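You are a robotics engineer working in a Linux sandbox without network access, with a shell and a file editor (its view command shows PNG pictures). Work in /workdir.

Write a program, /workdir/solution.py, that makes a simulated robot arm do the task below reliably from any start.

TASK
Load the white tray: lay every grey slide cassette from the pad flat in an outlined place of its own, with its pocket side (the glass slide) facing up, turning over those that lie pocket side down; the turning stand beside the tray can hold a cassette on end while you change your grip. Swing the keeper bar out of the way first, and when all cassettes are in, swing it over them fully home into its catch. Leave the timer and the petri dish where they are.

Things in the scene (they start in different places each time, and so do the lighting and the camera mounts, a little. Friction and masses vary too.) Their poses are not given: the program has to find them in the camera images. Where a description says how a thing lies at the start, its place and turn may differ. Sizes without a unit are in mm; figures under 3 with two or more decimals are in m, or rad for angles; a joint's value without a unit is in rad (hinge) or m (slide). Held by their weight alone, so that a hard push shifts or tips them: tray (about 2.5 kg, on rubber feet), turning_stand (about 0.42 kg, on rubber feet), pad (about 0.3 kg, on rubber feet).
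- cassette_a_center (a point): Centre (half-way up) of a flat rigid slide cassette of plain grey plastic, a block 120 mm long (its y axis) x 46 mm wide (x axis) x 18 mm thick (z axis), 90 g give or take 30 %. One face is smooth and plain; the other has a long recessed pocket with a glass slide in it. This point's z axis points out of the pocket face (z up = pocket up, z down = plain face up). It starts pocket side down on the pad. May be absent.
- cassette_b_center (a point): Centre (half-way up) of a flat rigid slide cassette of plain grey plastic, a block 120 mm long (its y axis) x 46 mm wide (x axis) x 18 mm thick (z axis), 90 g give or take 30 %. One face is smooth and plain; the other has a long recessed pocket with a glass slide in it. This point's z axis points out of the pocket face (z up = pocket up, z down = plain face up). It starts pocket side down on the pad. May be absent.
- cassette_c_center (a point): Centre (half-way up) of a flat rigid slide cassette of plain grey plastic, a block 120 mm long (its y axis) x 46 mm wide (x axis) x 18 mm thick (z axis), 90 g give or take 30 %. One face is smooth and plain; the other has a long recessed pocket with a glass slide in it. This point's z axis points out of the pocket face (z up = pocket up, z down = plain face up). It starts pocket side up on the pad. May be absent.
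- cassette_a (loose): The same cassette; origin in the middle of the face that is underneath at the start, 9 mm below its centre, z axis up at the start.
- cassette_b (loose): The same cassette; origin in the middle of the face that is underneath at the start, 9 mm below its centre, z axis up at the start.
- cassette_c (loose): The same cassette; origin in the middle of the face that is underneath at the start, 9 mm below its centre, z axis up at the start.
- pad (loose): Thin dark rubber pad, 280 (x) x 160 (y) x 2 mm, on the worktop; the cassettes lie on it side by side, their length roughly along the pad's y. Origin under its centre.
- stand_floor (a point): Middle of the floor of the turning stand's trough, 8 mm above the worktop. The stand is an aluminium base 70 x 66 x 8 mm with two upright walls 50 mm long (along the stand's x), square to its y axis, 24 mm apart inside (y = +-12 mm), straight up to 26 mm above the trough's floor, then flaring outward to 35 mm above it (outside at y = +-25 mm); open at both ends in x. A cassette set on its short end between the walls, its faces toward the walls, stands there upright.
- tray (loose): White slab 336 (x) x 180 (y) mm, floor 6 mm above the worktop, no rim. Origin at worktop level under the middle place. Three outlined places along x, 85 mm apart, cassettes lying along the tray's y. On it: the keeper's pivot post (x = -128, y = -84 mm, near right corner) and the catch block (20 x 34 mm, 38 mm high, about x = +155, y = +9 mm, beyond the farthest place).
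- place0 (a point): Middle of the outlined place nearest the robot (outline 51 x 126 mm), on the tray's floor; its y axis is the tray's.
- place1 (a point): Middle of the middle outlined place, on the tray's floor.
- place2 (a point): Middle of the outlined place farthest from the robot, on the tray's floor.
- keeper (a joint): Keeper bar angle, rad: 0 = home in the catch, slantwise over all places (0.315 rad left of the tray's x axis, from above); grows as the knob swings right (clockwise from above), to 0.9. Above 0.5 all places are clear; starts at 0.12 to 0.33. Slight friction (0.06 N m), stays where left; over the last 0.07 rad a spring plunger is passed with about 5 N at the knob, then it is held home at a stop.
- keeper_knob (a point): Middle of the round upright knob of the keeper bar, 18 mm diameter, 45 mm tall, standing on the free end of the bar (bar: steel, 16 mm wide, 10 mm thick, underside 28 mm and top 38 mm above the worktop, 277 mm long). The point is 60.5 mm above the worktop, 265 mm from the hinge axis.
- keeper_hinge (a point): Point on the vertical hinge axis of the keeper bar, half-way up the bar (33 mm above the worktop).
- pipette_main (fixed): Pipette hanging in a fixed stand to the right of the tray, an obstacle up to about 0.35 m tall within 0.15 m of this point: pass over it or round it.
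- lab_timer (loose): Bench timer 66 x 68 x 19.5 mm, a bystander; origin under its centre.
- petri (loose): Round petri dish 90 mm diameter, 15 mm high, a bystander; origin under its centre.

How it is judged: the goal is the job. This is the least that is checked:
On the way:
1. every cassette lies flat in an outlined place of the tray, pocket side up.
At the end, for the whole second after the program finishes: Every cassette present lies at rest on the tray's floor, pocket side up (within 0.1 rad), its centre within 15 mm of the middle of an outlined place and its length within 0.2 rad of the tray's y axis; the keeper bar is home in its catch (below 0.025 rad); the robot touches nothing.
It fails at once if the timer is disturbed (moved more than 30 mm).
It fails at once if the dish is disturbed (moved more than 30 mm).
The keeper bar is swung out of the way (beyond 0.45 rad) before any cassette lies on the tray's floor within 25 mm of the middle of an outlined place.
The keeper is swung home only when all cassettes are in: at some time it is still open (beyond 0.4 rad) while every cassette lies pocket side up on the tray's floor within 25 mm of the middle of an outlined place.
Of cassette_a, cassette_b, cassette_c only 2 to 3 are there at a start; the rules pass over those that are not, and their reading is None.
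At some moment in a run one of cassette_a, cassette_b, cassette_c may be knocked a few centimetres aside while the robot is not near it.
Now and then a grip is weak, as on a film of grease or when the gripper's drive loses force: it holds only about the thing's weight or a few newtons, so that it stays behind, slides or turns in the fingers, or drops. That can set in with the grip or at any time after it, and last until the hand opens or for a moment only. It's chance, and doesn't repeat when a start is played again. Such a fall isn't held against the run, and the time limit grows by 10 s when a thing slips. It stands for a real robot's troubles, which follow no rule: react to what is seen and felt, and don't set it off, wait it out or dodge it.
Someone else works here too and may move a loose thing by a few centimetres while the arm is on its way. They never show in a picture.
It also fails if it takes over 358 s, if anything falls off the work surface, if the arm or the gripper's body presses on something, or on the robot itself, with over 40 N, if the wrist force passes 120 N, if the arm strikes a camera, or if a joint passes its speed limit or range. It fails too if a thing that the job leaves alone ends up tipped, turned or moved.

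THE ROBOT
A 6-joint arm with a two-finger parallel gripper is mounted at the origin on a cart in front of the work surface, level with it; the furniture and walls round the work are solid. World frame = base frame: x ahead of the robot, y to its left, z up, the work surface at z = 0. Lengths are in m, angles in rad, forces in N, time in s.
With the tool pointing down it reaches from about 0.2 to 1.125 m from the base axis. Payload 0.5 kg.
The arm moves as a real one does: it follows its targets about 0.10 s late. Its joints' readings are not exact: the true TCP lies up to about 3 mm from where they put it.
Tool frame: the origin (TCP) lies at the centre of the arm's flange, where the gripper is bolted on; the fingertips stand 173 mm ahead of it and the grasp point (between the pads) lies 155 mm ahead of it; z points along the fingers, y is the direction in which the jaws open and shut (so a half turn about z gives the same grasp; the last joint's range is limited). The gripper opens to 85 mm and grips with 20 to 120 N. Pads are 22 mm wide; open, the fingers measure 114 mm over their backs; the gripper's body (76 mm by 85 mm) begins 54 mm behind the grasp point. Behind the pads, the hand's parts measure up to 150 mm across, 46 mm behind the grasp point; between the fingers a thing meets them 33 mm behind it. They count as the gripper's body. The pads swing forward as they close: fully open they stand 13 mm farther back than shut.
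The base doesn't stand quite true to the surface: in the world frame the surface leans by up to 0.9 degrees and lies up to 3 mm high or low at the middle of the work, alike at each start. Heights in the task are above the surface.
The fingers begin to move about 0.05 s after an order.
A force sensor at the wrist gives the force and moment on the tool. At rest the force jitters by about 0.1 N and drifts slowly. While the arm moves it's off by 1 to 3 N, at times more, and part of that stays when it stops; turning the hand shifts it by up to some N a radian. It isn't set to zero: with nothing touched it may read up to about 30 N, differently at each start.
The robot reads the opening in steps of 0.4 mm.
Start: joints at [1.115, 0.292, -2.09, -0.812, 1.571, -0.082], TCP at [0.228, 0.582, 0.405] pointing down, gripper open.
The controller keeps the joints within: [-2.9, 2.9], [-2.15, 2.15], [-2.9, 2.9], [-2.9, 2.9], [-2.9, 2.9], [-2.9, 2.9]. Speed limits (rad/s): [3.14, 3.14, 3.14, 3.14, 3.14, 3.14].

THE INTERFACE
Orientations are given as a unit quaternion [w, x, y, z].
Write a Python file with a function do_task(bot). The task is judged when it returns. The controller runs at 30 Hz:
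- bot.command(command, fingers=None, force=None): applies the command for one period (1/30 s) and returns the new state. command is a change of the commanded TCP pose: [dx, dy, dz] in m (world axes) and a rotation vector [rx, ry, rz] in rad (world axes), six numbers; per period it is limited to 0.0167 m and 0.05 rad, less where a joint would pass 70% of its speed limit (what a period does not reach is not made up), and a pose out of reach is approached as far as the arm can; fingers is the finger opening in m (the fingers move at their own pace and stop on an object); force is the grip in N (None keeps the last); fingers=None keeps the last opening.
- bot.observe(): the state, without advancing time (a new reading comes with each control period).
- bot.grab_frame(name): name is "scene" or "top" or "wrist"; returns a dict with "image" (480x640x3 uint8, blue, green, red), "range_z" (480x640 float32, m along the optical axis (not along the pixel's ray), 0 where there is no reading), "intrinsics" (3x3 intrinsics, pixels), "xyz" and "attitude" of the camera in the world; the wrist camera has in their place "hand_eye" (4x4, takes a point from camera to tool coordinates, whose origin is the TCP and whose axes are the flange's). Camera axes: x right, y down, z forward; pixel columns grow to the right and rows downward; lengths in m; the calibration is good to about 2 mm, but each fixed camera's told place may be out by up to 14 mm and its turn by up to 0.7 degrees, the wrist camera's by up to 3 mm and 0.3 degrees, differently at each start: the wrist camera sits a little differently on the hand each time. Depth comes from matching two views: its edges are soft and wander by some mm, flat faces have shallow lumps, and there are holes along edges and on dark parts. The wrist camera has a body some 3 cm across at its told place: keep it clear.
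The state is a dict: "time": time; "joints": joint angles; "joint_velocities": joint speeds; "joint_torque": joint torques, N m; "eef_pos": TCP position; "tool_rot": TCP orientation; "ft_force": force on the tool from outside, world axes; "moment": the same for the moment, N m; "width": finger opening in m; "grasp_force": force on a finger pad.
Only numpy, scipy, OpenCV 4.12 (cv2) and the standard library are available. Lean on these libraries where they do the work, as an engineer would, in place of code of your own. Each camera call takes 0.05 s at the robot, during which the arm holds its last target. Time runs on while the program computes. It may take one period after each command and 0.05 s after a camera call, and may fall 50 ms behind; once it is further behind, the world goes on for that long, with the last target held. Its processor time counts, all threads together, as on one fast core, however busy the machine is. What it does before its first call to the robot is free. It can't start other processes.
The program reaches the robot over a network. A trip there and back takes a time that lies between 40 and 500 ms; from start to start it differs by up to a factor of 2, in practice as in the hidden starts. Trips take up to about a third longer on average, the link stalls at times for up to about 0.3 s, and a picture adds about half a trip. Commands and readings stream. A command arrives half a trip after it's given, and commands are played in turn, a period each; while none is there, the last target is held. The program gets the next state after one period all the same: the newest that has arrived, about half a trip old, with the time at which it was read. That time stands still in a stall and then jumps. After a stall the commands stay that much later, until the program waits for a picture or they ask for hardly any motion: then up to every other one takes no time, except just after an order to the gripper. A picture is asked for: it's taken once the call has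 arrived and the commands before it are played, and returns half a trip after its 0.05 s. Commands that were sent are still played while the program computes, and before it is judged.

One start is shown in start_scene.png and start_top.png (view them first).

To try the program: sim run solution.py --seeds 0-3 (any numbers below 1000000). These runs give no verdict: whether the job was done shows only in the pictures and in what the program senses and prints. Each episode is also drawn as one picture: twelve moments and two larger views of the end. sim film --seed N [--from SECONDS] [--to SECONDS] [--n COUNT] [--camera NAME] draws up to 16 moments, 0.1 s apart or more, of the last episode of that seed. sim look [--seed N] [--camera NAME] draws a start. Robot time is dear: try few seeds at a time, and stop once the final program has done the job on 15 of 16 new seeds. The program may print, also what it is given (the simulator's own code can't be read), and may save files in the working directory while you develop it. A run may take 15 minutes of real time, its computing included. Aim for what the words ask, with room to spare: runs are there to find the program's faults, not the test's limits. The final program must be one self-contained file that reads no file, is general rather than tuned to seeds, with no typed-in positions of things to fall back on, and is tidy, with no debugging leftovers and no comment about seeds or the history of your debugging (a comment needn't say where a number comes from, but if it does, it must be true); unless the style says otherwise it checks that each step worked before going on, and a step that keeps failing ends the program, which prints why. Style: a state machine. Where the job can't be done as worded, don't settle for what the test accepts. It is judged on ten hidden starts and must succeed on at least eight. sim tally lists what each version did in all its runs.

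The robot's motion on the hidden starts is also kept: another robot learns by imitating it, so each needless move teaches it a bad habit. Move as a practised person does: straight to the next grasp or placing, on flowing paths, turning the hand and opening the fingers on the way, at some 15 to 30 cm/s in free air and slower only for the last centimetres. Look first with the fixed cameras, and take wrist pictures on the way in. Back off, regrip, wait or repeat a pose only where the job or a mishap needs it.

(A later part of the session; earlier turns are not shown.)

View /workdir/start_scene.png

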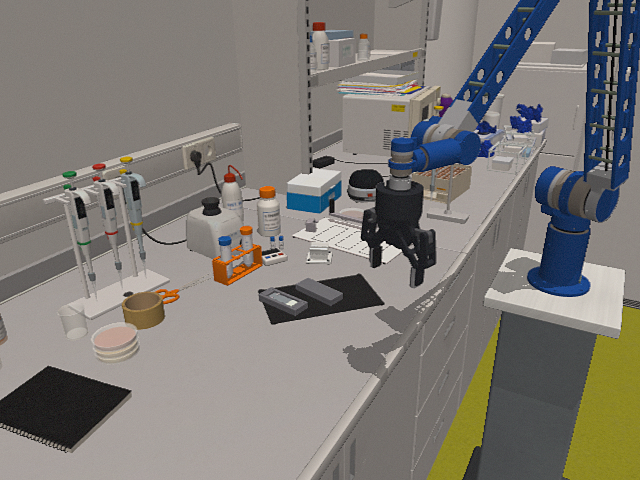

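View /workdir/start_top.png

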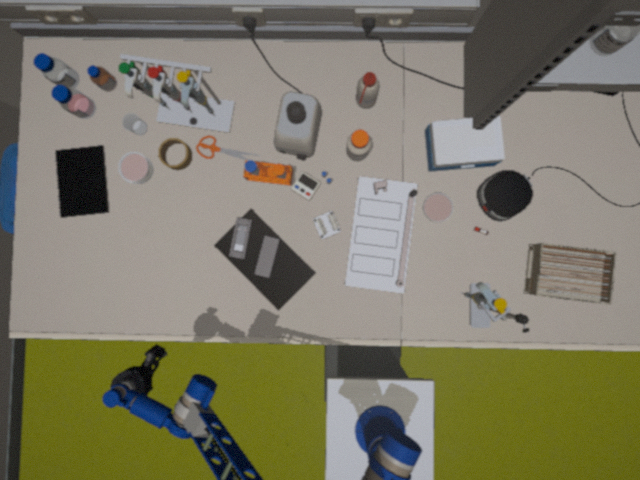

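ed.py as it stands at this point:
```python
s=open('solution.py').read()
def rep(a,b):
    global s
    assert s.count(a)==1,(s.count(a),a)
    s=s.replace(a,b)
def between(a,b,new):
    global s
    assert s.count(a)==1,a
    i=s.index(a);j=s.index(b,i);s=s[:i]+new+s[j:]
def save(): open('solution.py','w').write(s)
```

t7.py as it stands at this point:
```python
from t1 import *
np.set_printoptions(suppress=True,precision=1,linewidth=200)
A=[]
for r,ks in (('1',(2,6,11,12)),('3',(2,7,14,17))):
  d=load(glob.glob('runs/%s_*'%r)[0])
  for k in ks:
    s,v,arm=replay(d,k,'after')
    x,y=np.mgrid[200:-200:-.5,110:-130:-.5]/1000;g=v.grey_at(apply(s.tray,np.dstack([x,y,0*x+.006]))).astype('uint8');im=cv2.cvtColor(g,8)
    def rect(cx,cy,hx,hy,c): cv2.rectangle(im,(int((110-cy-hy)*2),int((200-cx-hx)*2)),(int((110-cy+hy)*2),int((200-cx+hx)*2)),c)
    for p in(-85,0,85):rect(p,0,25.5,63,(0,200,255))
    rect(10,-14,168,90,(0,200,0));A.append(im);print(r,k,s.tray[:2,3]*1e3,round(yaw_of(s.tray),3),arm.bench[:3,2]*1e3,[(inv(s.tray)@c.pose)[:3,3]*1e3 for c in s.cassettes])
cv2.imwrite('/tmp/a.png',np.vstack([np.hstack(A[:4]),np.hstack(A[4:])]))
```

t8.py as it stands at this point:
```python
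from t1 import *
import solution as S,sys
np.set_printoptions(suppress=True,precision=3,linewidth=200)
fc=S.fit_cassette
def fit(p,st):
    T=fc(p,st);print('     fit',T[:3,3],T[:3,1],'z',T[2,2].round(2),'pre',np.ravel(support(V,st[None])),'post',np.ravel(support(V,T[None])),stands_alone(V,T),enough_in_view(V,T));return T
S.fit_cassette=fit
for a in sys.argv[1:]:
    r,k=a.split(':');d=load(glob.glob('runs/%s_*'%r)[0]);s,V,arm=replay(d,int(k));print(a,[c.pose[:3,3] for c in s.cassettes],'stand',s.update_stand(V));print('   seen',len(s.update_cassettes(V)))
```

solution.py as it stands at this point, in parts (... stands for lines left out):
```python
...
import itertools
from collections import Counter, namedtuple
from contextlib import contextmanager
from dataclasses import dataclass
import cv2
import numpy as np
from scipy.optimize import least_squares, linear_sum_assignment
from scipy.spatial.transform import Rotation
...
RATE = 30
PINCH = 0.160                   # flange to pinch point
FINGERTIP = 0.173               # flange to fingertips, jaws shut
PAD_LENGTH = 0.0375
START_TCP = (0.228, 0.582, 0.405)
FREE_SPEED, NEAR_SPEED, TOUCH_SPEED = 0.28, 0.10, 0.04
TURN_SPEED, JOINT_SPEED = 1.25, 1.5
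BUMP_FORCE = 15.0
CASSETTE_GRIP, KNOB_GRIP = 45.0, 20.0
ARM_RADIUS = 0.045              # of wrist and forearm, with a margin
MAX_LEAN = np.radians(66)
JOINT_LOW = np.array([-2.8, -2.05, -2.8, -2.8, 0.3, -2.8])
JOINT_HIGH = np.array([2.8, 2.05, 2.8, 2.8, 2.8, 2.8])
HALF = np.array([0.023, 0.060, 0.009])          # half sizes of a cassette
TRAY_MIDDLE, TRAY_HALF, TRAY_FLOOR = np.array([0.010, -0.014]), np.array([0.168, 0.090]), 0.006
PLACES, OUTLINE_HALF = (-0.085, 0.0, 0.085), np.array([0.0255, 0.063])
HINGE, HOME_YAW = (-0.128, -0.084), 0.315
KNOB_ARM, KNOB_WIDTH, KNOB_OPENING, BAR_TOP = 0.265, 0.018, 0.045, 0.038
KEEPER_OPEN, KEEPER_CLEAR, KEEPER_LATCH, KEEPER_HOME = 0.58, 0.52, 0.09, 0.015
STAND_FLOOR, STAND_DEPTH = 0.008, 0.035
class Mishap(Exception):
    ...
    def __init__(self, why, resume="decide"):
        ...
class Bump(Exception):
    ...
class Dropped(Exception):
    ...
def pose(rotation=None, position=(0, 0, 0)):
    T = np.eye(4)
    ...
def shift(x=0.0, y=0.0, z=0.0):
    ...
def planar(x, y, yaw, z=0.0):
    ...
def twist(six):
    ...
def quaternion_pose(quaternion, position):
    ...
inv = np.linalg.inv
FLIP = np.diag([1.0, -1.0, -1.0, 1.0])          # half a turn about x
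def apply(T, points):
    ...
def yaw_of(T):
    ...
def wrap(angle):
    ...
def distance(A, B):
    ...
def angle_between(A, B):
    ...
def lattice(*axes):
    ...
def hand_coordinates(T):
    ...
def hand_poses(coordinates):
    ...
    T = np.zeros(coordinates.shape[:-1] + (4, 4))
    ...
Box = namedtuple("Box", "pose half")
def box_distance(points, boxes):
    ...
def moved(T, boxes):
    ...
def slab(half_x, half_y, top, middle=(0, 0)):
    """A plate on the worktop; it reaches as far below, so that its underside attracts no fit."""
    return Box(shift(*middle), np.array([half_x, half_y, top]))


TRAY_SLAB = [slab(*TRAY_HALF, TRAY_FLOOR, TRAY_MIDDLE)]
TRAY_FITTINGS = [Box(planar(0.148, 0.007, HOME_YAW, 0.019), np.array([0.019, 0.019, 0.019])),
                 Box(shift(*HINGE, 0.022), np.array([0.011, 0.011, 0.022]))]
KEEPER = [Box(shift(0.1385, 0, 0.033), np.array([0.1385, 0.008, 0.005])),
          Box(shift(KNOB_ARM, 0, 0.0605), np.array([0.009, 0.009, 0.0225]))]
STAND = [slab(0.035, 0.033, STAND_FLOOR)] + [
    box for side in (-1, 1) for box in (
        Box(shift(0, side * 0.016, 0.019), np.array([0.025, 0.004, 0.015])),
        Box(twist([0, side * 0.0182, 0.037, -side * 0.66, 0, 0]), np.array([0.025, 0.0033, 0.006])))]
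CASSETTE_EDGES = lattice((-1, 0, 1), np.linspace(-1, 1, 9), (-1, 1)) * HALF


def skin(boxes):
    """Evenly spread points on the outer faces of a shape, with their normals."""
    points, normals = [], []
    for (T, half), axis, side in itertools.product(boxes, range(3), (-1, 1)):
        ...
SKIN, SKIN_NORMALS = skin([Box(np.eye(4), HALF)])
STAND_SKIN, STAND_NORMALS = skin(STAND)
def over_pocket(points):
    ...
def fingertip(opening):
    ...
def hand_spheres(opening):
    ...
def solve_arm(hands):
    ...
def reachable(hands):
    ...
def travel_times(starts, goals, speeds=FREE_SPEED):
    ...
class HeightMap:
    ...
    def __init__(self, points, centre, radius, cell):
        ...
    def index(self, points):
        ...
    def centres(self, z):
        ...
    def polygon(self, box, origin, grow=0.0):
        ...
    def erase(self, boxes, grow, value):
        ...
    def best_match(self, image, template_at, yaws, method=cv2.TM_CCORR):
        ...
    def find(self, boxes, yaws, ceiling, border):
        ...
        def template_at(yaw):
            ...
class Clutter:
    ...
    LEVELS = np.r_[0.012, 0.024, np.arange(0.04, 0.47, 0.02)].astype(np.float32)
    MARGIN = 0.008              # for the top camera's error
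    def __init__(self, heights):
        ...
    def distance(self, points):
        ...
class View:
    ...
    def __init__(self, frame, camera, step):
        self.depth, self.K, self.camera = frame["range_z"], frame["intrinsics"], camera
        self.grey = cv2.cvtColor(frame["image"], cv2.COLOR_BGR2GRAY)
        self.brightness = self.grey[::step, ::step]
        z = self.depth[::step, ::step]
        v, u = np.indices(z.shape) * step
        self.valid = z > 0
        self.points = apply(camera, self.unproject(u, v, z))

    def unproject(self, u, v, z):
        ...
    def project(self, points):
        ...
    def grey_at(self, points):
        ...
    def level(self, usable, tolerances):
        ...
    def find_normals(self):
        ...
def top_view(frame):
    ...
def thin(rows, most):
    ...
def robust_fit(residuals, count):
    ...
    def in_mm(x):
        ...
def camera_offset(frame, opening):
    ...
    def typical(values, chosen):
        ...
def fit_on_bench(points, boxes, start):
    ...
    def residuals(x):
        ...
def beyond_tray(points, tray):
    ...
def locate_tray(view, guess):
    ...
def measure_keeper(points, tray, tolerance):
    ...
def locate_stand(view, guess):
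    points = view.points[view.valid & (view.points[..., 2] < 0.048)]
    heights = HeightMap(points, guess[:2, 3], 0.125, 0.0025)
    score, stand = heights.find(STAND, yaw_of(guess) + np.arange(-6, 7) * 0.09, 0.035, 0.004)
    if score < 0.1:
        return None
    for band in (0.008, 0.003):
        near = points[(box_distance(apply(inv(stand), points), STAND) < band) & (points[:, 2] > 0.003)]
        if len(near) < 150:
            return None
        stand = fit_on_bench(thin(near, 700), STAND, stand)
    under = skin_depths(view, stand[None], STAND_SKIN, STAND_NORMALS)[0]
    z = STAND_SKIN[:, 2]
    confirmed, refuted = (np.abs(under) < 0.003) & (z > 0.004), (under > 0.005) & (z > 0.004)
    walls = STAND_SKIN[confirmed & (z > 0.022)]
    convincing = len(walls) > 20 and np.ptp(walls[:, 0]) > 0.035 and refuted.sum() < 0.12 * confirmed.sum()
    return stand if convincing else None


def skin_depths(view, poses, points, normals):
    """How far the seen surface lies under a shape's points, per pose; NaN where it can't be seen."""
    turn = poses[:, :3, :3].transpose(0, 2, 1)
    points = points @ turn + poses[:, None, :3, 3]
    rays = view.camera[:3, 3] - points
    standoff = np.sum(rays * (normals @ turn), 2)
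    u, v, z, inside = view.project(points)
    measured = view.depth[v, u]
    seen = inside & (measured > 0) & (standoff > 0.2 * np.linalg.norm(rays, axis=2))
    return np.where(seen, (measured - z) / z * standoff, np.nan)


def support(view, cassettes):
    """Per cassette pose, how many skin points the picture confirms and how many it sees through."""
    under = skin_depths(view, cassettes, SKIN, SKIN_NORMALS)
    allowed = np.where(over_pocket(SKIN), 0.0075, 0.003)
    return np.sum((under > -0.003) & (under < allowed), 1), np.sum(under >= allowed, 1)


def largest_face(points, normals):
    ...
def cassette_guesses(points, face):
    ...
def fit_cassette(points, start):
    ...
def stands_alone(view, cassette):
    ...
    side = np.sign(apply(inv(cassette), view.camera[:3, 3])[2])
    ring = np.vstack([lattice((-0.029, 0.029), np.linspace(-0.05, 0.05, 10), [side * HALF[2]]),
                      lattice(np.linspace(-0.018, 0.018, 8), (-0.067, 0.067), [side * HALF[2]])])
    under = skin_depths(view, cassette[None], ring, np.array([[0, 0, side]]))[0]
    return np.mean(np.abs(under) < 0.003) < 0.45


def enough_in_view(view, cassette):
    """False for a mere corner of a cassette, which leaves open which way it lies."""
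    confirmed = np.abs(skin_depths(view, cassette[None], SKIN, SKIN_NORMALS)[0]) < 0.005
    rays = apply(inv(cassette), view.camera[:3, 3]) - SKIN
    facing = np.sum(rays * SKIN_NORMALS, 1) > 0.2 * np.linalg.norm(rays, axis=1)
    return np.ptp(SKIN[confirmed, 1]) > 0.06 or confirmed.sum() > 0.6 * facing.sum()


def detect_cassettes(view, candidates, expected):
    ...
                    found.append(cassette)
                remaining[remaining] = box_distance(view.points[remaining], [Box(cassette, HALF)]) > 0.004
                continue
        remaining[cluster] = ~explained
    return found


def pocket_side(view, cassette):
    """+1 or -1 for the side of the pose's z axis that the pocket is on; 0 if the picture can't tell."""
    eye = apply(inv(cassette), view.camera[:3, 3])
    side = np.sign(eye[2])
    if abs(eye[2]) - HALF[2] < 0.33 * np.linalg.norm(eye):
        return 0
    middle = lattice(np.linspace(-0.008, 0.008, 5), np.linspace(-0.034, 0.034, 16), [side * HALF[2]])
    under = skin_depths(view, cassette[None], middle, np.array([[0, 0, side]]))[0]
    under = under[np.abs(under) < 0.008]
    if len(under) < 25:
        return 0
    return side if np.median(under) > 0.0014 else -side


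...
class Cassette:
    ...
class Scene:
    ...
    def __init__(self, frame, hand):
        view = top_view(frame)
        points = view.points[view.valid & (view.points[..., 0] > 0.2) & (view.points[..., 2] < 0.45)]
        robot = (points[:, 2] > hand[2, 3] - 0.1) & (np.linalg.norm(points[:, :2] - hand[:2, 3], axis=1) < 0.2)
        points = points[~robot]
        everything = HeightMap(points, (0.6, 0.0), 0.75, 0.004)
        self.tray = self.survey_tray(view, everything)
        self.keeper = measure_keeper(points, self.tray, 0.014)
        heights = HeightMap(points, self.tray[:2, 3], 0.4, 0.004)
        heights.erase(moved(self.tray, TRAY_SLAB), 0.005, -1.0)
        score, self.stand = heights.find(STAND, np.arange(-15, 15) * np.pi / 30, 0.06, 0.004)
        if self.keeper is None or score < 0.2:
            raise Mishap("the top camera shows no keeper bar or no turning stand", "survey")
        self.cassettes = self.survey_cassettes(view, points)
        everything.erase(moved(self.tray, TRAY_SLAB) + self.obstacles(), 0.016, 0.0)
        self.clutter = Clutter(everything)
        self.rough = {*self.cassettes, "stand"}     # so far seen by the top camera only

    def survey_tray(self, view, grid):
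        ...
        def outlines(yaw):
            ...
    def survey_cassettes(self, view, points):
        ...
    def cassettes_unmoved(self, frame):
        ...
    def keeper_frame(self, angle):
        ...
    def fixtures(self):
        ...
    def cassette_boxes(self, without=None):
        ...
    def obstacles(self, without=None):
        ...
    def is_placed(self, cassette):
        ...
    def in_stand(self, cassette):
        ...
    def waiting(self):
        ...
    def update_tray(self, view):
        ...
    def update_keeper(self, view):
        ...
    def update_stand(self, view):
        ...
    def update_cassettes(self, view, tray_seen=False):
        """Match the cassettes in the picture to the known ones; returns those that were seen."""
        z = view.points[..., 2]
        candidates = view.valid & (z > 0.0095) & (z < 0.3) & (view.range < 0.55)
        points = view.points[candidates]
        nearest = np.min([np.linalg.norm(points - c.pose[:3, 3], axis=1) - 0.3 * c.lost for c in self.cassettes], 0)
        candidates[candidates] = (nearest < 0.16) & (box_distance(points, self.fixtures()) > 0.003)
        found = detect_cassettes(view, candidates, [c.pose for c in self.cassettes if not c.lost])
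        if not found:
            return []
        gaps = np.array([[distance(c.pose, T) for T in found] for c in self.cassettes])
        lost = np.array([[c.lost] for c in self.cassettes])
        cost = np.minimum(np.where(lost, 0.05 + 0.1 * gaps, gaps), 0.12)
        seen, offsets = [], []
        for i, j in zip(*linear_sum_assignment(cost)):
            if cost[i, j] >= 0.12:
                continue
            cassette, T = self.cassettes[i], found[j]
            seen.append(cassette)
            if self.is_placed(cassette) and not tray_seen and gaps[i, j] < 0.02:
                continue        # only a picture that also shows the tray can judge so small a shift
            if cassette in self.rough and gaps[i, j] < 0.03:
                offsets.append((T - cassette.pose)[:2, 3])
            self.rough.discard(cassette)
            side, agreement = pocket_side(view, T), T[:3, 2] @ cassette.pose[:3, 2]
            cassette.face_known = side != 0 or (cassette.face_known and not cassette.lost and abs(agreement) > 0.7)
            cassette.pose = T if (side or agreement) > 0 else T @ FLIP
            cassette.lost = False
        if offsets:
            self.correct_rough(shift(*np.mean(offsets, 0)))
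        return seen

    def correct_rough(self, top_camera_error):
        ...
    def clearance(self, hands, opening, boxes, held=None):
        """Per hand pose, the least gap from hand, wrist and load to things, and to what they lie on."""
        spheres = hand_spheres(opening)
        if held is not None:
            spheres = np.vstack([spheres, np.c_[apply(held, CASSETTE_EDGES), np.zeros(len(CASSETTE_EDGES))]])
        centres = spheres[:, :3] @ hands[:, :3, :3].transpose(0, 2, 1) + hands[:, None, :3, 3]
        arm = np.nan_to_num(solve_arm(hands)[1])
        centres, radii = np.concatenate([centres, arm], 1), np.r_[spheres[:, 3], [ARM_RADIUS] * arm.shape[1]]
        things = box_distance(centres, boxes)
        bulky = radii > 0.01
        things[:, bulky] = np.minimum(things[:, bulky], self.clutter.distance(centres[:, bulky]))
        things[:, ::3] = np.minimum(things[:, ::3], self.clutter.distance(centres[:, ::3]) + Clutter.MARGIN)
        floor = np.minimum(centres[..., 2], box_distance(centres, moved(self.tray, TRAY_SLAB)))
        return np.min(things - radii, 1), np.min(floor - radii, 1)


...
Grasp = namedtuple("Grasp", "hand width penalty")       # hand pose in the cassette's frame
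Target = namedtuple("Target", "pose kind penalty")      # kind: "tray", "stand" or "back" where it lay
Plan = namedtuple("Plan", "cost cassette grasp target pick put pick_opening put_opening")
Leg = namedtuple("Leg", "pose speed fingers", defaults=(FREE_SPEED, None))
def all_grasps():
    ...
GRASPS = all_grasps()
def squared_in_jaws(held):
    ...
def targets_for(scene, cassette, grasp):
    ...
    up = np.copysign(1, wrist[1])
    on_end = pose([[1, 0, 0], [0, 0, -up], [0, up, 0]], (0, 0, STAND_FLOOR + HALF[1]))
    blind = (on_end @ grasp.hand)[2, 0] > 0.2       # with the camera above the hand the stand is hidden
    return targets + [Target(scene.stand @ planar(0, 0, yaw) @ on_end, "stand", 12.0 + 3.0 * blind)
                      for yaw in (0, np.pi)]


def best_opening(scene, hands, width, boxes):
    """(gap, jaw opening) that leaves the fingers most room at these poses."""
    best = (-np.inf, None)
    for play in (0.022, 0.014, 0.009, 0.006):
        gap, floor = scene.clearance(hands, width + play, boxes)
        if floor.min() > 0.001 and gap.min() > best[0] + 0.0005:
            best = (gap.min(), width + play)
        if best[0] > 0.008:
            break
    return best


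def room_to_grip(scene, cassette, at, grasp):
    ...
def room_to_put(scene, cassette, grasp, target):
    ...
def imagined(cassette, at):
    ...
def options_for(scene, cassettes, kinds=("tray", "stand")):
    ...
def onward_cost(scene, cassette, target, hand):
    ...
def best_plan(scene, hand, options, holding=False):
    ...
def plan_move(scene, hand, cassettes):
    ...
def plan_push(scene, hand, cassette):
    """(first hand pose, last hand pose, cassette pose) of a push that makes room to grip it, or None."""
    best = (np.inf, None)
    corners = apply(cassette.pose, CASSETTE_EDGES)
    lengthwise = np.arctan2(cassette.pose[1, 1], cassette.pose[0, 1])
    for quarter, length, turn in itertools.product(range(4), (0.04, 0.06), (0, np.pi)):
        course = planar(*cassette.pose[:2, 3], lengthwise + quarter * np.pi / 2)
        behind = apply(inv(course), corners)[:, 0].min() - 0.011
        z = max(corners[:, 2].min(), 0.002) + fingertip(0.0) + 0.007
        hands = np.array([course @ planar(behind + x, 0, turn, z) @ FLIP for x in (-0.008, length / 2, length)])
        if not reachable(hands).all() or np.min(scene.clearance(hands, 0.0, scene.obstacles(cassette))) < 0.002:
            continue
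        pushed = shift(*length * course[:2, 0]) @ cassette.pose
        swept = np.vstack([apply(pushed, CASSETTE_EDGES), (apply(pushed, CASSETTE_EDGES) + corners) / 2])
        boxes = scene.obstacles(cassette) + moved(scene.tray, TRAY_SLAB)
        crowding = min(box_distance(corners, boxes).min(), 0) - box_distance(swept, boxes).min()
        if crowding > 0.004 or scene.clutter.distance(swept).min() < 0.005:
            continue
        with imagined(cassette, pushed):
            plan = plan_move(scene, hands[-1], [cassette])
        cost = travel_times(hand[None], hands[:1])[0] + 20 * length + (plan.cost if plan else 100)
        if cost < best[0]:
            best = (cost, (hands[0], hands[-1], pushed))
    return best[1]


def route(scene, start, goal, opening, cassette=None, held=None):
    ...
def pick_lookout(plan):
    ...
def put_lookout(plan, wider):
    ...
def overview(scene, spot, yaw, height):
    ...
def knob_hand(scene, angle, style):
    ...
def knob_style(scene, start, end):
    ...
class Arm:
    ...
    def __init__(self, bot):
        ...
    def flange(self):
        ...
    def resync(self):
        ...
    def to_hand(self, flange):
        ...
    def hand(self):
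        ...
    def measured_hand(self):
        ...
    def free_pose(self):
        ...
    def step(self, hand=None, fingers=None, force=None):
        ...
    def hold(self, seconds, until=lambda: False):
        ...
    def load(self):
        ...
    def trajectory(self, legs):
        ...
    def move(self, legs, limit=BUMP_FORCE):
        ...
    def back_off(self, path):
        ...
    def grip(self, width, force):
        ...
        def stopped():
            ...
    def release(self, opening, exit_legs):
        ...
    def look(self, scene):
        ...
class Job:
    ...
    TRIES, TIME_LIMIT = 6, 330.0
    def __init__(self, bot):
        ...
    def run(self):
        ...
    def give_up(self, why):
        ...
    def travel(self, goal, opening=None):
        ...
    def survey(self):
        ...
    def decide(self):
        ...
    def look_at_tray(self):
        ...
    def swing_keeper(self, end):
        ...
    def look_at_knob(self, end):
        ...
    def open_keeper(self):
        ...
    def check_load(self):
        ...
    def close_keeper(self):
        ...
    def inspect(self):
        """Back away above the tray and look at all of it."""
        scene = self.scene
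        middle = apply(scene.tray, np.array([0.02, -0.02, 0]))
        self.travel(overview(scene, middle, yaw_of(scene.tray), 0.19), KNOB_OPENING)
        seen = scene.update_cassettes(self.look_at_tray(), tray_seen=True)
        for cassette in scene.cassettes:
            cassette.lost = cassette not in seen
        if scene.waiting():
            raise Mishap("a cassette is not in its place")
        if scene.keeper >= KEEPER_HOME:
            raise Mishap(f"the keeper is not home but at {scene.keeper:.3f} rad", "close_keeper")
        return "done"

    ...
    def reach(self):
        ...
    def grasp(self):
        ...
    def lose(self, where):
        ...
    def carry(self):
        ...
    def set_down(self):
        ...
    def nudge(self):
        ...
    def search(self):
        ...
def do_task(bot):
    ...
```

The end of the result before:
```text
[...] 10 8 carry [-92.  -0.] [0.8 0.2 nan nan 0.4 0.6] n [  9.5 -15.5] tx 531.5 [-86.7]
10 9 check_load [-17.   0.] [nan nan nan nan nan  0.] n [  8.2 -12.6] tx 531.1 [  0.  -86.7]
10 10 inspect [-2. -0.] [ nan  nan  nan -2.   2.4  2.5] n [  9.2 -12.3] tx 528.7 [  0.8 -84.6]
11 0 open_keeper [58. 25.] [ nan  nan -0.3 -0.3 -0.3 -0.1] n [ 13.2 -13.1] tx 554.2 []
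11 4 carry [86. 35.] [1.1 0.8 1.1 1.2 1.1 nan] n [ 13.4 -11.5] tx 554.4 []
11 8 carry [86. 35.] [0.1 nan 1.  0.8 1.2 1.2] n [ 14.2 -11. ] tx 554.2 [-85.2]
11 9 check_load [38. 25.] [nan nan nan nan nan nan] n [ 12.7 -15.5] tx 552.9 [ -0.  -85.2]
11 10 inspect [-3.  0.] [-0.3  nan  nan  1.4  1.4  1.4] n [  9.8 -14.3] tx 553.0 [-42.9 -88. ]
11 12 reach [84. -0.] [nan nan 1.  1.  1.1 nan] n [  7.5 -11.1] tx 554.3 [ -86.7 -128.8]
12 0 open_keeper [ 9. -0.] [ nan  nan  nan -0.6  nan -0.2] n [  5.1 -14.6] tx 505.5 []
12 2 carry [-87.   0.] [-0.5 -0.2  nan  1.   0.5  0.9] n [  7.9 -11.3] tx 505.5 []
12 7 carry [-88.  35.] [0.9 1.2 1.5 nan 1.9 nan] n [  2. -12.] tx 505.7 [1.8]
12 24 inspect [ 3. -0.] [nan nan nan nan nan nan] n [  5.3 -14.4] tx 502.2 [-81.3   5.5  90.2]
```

```bash
cd /workdir; python3 - <<'E'
from ed import *
rep("""        self.grey = cv2.cvtColor""","""        self.nearest_depth = cv2.erode(np.where(self.depth > 0, self.depth, np.float32(9)), np.ones((5, 5)))
        self.grey = cv2.cvtColor""")
rep('''def skin_depths(view, poses, points, normals):
    """How far the seen surface lies under a shape's points, per pose; NaN where it can't be seen."""''','''def skin_depths(view, poses, points, normals, lenient=False):
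    """How far the seen surface lies under a shape's points, per pose; NaN where it can't be seen.

    `lenient` takes the nearest reading round each pixel, which forgives the camera's soft edges.
    """''')
rep("""    measured = view.depth[v, u]
    seen = inside & (measured > 0) &""","""    measured = (view.nearest_depth if lenient else view.depth)[v, u]
    seen = inside & (view.depth[v, u] > 0) &""")
rep("def support(view, cassettes):","def support(view, cassettes, lenient=False):")
rep("under = skin_depths(view, cassettes, SKIN, SKIN_NORMALS)","under = skin_depths(view, cassettes, SKIN, SKIN_NORMALS, lenient)")
rep("""    under = skin_depths(view, stand[None], STAND_SKIN, STAND_NORMALS)[0]
""","""    under, least = (skin_depths(view, stand[None], STAND_SKIN, STAND_NORMALS, lenient)[0] for lenient in (False, True))
""")
rep("(under > 0.005) & (z > 0.004)","(least > 0.004) & (z > 0.004)")
between("def enough_in_view(","def pocket_side",'''def judge_cassette(view, cassette):
    """(could be a cassette, enough of it is in view to tell which way it lies) for a fitted pose."""
    confirmed = np.abs(skin_depths(view, cassette[None], SKIN, SKIN_NORMALS)[0] - 0.001) < 0.004
    refuted = support(view, cassette[None], lenient=True)[1][0]
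    if confirmed.sum() < 14 or refuted > 0.1 * confirmed.sum() or not stands_alone(view, cassette):
        return False, False
    rays = apply(inv(cassette), view.camera[:3, 3]) - SKIN
    facing = np.sum(rays * SKIN_NORMALS, 1) > 0.2 * np.linalg.norm(rays, axis=1)
    long_enough = confirmed.sum() > 40 and np.ptp(SKIN[confirmed, 1]) > 0.06
    return True, long_enough or confirmed.sum() > 0.6 * facing.sum()


def gap_between(cassette, others):
    return box_distance(apply(cassette, CASSETTE_POINTS), [Box(other, HALF) for other in others]).min()


def detect_cassettes(view, candidates, expected):
    """Poses of the cassettes, lying any way up, among the candidate pixels."""
    found, remaining = [], candidates.copy()
    for _ in range(12):
        _, labels, stats, _ = cv2.connectedComponentsWithStats(remaining.astype(np.uint8), connectivity=4)
        areas = stats[1:, cv2.CC_STAT_AREA]
        if len(areas) == 0 or areas.max() < 60:
            break
        cluster = labels == 1 + np.argmax(areas)
        points = view.points[cluster]
        on_face, face = largest_face(points, view.normals[cluster])
        if on_face.sum() < 30:
            remaining &= ~cluster
            continue
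        sample = thin(points[on_face], 60)
        guesses = [T for T in expected if np.mean(box_distance(sample, [Box(T, HALF)]) < 0.003) > 0.3]
        trusted = len(guesses)
        guesses = np.array(guesses + cassette_guesses(points[on_face], face))
        confirmed, refuted = support(view, guesses)
        score = confirmed - 2.0 * refuted
        score[:trusted] += 4
        for i, guess in enumerate(guesses):
            if guess[2, 3] - np.abs(guess[2, :3]) @ HALF < -0.005 or (score[i] > 0 and gap_between(guess, found) < -0.008):
                score[i] = -np.inf
        if score.max() > 10:
            cassette = fit_cassette(view.points[remaining], guesses[np.argmax(score)])
            plausible, certain = judge_cassette(view, cassette)
            if certain:
                found.append(cassette)
            if plausible:
                remaining[remaining] = box_distance(view.points[remaining], [Box(cassette, HALF)]) > 0.004
                continue
        remaining[cluster] = ~on_face
    # Cassettes that touch draw each other's fits; fit them again without the seam.
    points = view.points[candidates]
    for i, cassette in enumerate(found):
        others = found[:i] + found[i + 1:]
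        if gap_between(cassette, others) < 0.003:
            found[i] = fit_cassette(points[box_distance(points, [Box(T, HALF) for T in others]) > 0.008], cassette)
    return found


''')
rep("CASSETTE_EDGES = lattice((-1, 0, 1), np.linspace(-1, 1, 9), (-1, 1)) * HALF","CASSETTE_POINTS = lattice((-1, 0, 1), np.linspace(-1, 1, 9), (-1, 0, 1)) * HALF")
s_=None
import ed
ed.s=ed.s.replace("CASSETTE_EDGES","CASSETTE_POINTS")
rep("""        candidates[candidates] = (nearest < 0.16) & (box_distance(points, self.fixtures()) > 0.003)
        found = detect_cassettes(view, candidates, [c.pose for c in self.cassettes if not c.lost])
        if not found:
            return []
""","""        candidates[candidates] = (nearest < 0.16) & (box_distance(points, self.fixtures()) > 0.003)
        found = detect_cassettes(view, candidates, [c.pose for c in self.cassettes if not c.lost])
        found = [T for T in found if np.mean(self.clutter.distance(apply(T, CASSETTE_POINTS)) < 0) < 0.5]
        seen = self.identify(view, found, tray_seen) if found else []
        solid = cv2.morphologyEx(candidates.astype(np.uint8), cv2.MORPH_OPEN, np.ones((3, 3))) > 0
        points = view.points[solid & (view.range < 0.35) & (z > 0.013) & (z < 0.06)]
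        self.strays = thin(points[box_distance(points, self.obstacles()) > 0.006], 1500)
        return seen

    def identify(self, view, found, tray_seen):
""")
rep('''        """Match the cassettes in the picture to the known ones; returns those that were seen."""''','''        """Bring the cassettes up to date from a picture; returns those that were seen."""''')
rep("""    def identify(self, view, found, tray_seen):
""","""    def identify(self, view, found, tray_seen):
        \"\"\"Give each pose found to the nearest known cassette, or else to a lost one.\"\"\"
""")
rep("        self.rough = {","        self.strays = np.empty((0, 3))      # points of the last picture that belong to nothing known\n        self.rough = {")
rep("""        if floor.min() > 0.001 and gap.min() > best[0] + 0.0005:
            best = (gap.min(), width + play)""","""        gap = min(gap.min(), stray_gap(scene, hands[0], width + play))
        if floor.min() > 0.001 and gap > best[0] + 0.0005:
            best = (gap, width + play)""")
rep("def best_opening(",'''def stray_gap(scene, hand, opening):
    """Room between the fingers, on their way in to this pose, and whatever else the camera saw there."""
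    fingers = [Box(hand @ shift(0, side * (opening / 2 + 0.007), fingertip(opening) - 0.025),
                   np.array([0.011, 0.007, 0.025])) for side in (-1, 1)]
    gaps = np.sort(box_distance(scene.strays, fingers))
    return gaps[5] if len(gaps) > 5 else np.inf


def best_opening(''')
rep("crowding > 0.004 or","crowding > 0.003 or")
rep("""np.array([0.02, -0.02, 0]))
        self.travel(overview(scene, middle, yaw_of(scene.tray), 0.19), KNOB_OPENING)""","""np.array([0.045, -0.02, 0]))
        self.travel(overview(scene, middle, yaw_of(scene.tray), 0.235), KNOB_OPENING)""")
save()
E
sed -i 's/stands_alone(V,T),enough_in_view(V,T))/judge_cassette(V,T),np.ravel(support(V,T[None],True)))/; s/print(.   seen.,len(s.update_cassettes(V)))/print("   seen",len(s.update_cassettes(V)),"strays",len(s.strays))/' t8.py; python3 t8.py 11:11 11:12 11:13 11:14 11:15 12:4 12:10 12:11 12:12 12:16
sed -i "s/for r,ks in .*/for r,ks in (('9',(10,11,12,8)),('12',(18,22,23,24))):/" t7.py; python3 t7.py
```

View /tmp/a.png

```text
11:11 [array([ 0.509, -0.089,  0.015]), array([ 0.465, -0.062,  0.015])] stand False
     fit [ 0.466 -0.064  0.015] [-0.062 -0.998  0.   ] z 1.0 pre [197   8] post [158   2] (True, np.True_) [160   0]
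     fit [ 0.509 -0.09   0.015] [0.107 0.994 0.   ] z 1.0 pre [159   1] post [160   0] (True, np.True_) [160   0]
     fit [ 0.465 -0.064  0.015] [-0.068 -0.998 -0.001] z 1.0 pre [158   2] post [156   4] (True, np.True_) [160   0]
     fit [ 0.509 -0.09   0.015] [0.108 0.994 0.001] z 1.0 pre [160   0] post [159   1] (True, np.True_) [160   0]
   seen 2 strays 0
11:12 [array([ 0.469, -0.085,  0.015]), array([ 0.465, -0.062,  0.015])] stand False
     fit [ 0.466 -0.084  0.015] [-0.158 -0.987 -0.001] z 1.0 pre [159   0] post [156   4] (True, np.True_) [159   1]
     fit [ 0.426 -0.057  0.015] [-0.163 -0.987 -0.   ] z 1.0 pre [146   0] post [144  13] (True, np.True_) [157   0]
     fit [ 0.468 -0.085  0.015] [-0.153 -0.988 -0.001] z 1.0 pre [156   4] post [156   3] (True, np.True_) [159   0]
     fit [ 0.426 -0.057  0.015] [-0.162 -0.987 -0.   ] z 1.0 pre [144  13] post [150   8] (True, np.True_) [158   0]
   seen 2 strays 1
11:13 [array([ 0.466, -0.084,  0.015]), array([ 0.426, -0.057,  0.015])] stand False
     fit [ 0.465 -0.083  0.015] [0.137 0.991 0.   ] z 1.0 pre [152   4] post [153   3] (True, np.True_) [156   0]
     fit [ 0.427 -0.057  0.015] [-0.159 -0.987 -0.   ] z 1.0 pre [150  10] post [152   8] (True, np.True_) [160   0]
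     fit [ 0.468 -0.085  0.015] [0.145 0.989 0.   ] z 1.0 pre [153   3] post [155   3] (True, np.True_) [157   0]
     fit [ 0.427 -0.057  0.015] [-0.156 -0.988 -0.   ] z 1.0 pre [152   8] post [153   7] (True, np.True_) [160   0]
   seen 2 strays 1
11:14 [array([ 0.465, -0.083,  0.015]), array([ 0.426, -0.057,  0.015])] stand False
     fit [ 0.463 -0.084  0.015] [0.125 0.992 0.001] z 1.0 pre [152   7] post [145  15] (True, np.True_) [157   3]
     fit [ 0.427 -0.056  0.015] [-0.153 -0.988  0.001] z 1.0 pre [154   2] post [156   4] (True, np.True_) [159   0]
     fit [ 0.695 -0.302  0.07 ] [ 0.105 -0.225  0.969] z 0.25 pre [91 21] post [88 17] (True, np.True_) [51  2]
     fit [ 0.376 -0.287  0.011] [ 1.     0.007 -0.   ] z 1.0 pre [141   3] post [171   0] (True, np.True_) [139   0]
     fit [ 0.467 -0.086  0.015] [0.125 0.992 0.002] z 1.0 pre [145  15] post [154   6] (True, np.True_) [160   0]
     fit [ 0.427 -0.056  0.015] [-0.151 -0.988  0.001] z 1.0 pre [156   4] post [156   4] (True, np.True_) [159   0]
   seen 2 strays 0
11:15 [array([ 0.463, -0.084,  0.015]), array([ 0.376, -0.287,  0.011])] stand False
     fit [ 0.43  -0.058  0.015] [-0.144 -0.99  -0.001] z 1.0 pre [158   1] post [150   7] (True, np.True_) [157   0]
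     fit [ 0.469 -0.085  0.015] [0.191 0.982 0.001] z 1.0 pre [135  17] post [149  10] (True, np.True_) [159   0]
     fit [ 0.428 -0.057  0.015] [-0.142 -0.99  -0.001] z 1.0 pre [150   7] post [155   3] (True, np.True_) [157   0]
     fit [ 0.468 -0.085  0.015] [0.163 0.987 0.001] z 1.0 pre [149  10] post [153   7] (True, np.True_) [160   0]
   seen 1 strays 1500
12:4 [array([0.429, 0.309, 0.011]), array([0.505, 0.037, 0.015]), array([0.505, 0.48 , 0.011])] stand False
     fit [0.449 0.197 0.13 ] [0.024 0.026 0.999] z 0.01 pre [141   7] post [146   4] (True, np.True_) [150   0]
     fit [0.504 0.481 0.011] [-0.998 -0.062 -0.003] z -1.0 pre [198  14] post [194  17] (True, np.True_) [154   1]
   seen 1 strays 0
12:10 [array([0.421, 0.034, 0.015]), array([0.508, 0.036, 0.015]), array([0.444, 0.204, 0.068])] stand False
     fit [0.445 0.204 0.069] [ 0.003  0.005 -1.   ] z 0.0 pre [146   4] post [130  17] (True, np.True_) [141   2]
     fit [0.42  0.033 0.015] [-0.073  0.997  0.003] z 1.0 pre [160  19] post [162  16] (True, np.True_) [167   0]
     fit [0.46  0.073 0.015] [ 0.201 -0.98  -0.011] z 1.0 pre [130   4] post [153   5] (True, np.True_) [142   0]
     fit [0.417 0.032 0.015] [-0.142  0.99   0.004] z 1.0 pre [162  16] post [172   7] (True, np.True_) [170   0]
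     fit [0.459 0.073 0.015] [ 0.195 -0.981 -0.008] z 1.0 pre [153   5] post [151   5] (True, np.True_) [141   0]
   seen 3 strays 17
12:11 [array([0.421, 0.034, 0.015]), array([0.508, 0.036, 0.015]), array([0.444, 0.204, 0.068])] stand True
     fit [0.434 0.079 0.014] [ 0.813  0.583 -0.001] z 1.0 pre [162  34] post [166  36] (False, False) [158  25]
     fit [0.442 0.202 0.069] [-0.005  0.005  1.   ] z 0.01 pre [22  1] post [16  5] (True, np.True_) [20  1]
     fit [0.421 0.033 0.015] [-0.058  0.998  0.039] z 1.0 pre [90  4] post [86  8] (True, np.True_) [92  0]
   seen 2 strays 1084
12:12 [array([0.421, 0.034, 0.015]), array([0.508, 0.036, 0.015]), array([0.444, 0.204, 0.068])] stand True
     fit [0.419 0.034 0.014] [-0.086  0.996  0.021] z 1.0 pre [52  1] post [56  0] (True, np.False_) [55  0]
     fit [0.028 0.006 0.066] [-0.176 -0.122  0.977] z 0.21 pre [34  6] post [30  4] (True, np.False_) [14  1]
     fit [0.442 0.206 0.069] [ 0.042 -0.046  0.998] z -0.06 pre [37  7] post [34  6] (True, np.True_) [40  0]
     fit [-0.004 -0.014  0.029] [0.392 0.918 0.05 ] z 0.04 pre [21  0] post [24  0] (True, np.False_) [13  0]
   seen 1 strays 0
12:16 [array([0.421, 0.034, 0.015]), array([0.46 , 0.074, 0.015]), array([0.584, 0.019, 0.009])] stand False
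     fit [0.421 0.034 0.015] [-0.016  1.    -0.001] z 1.0 pre [184  13] post [182  16] (True, np.True_) [190   1]
     fit [0.506 0.048 0.013] [-0.973 -0.232  0.009] z 1.0 pre [122  38] post [179  27] (True, np.True_) [164  16]
     fit [0.816 0.076 0.071] [-0.006  0.037 -0.999] z -0.01 pre [80 28] post [84 20] (False, False) [68 16]
     fit [0.851 0.218 0.068] [-0.721  0.165 -0.673] z 0.08 pre [46  6] post [52  2] (True, np.True_) [27  0]
     fit [0.459 0.075 0.015] [ 0.228 -0.974 -0.006] z 1.0 pre [148  12] post [207   8] (True, np.True_) [207   0]
     fit [0.834 0.07  0.07 ] [-0.011 -0.004 -1.   ] z 0.01 pre [42  0] post [39  0] (True, np.False_) [28  0]
     fit [0.752 0.315 0.118] [-0.178  0.031  0.983] z -0.18 pre [20  2] post [20  3] (True, np.False_) [16  0]
     fit [0.885 0.224 0.046] [-0.762  0.122 -0.635] z -0.77 pre [27  4] post [27  4] (True, np.False_) [21  0]
     fit [0.829 0.082 0.068] [ 0.094  0.121 -0.988] z 0.15 pre [57  4] post [57  1] (True, np.True_) [46  0]
     fit [0.415 0.033 0.015] [-0.152  0.988 -0.005] z 1.0 pre [182  16] post [191  10] (True, np.True_) [191   0]
     fit [0.515 0.054 0.014] [-0.894 -0.444  0.066] z 1.0 pre [179  27] post [171  28] (True, np.True_) [162  16]
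     fit [0.459 0.075 0.015] [ 0.227 -0.974  0.003] z 1.0 pre [207   8] post [208   8] (True, np.True_) [211   0]
   seen 3 strays 478
9 10 [522.8  52.5] 0.018 [ 10.1 -12.2 999.9] [array([-2.5, -3.7, 15.3]), array([ 82.2,  -0.8, 101.6])]
9 11 [521.3  53.2] 0.016 [  9.6 -17.2 999.8] [array([-2.5, -3.7, 15.3]), array([85.,  0., 15.])]
9 12 [516.8  54.4] 0.014 [  9.4 -16.6 999.8] [array([ 3.2, -1.9, 15.1]), array([92.5,  0.4, 15.1])]
9 8 [520.9  55. ] 0.015 [  9.6 -16.7 999.8] [array([-0.7, -2.7, 15.2]), array([-68.9,  62. ,  15.1])]
12 18 [506.9  36.7] 0.05 [  6.  -11.3 999.9] [array([-85.3,   0.2,  15.1]), array([-48.6,  40.6,  15.4]), array([ 87.4,   1.8, 100. ])]
12 22 [505.3  37.5] 0.054 [  7.1 -11.6 999.9] [array([-85.6,   2.2,  75.6]), array([ 3.6, -1.3, 15.3]), array([87.6, -0.2, 15.5])]
12 23 [505.3  37.2] 0.049 [  4.1 -14.9 999.9] [array([-85.,   0.,  15.]), array([ 3.6, -1.3, 15.3]), array([87.6, -0.2, 15.5])]
12 24 [502.2  37.4] 0.051 [  5.  -14.3 999.9] [array([-81.3,   0.6,  15.2]), array([ 5.5, -3. , 14.8]), array([90.2, -0.2, 15.3])]
```

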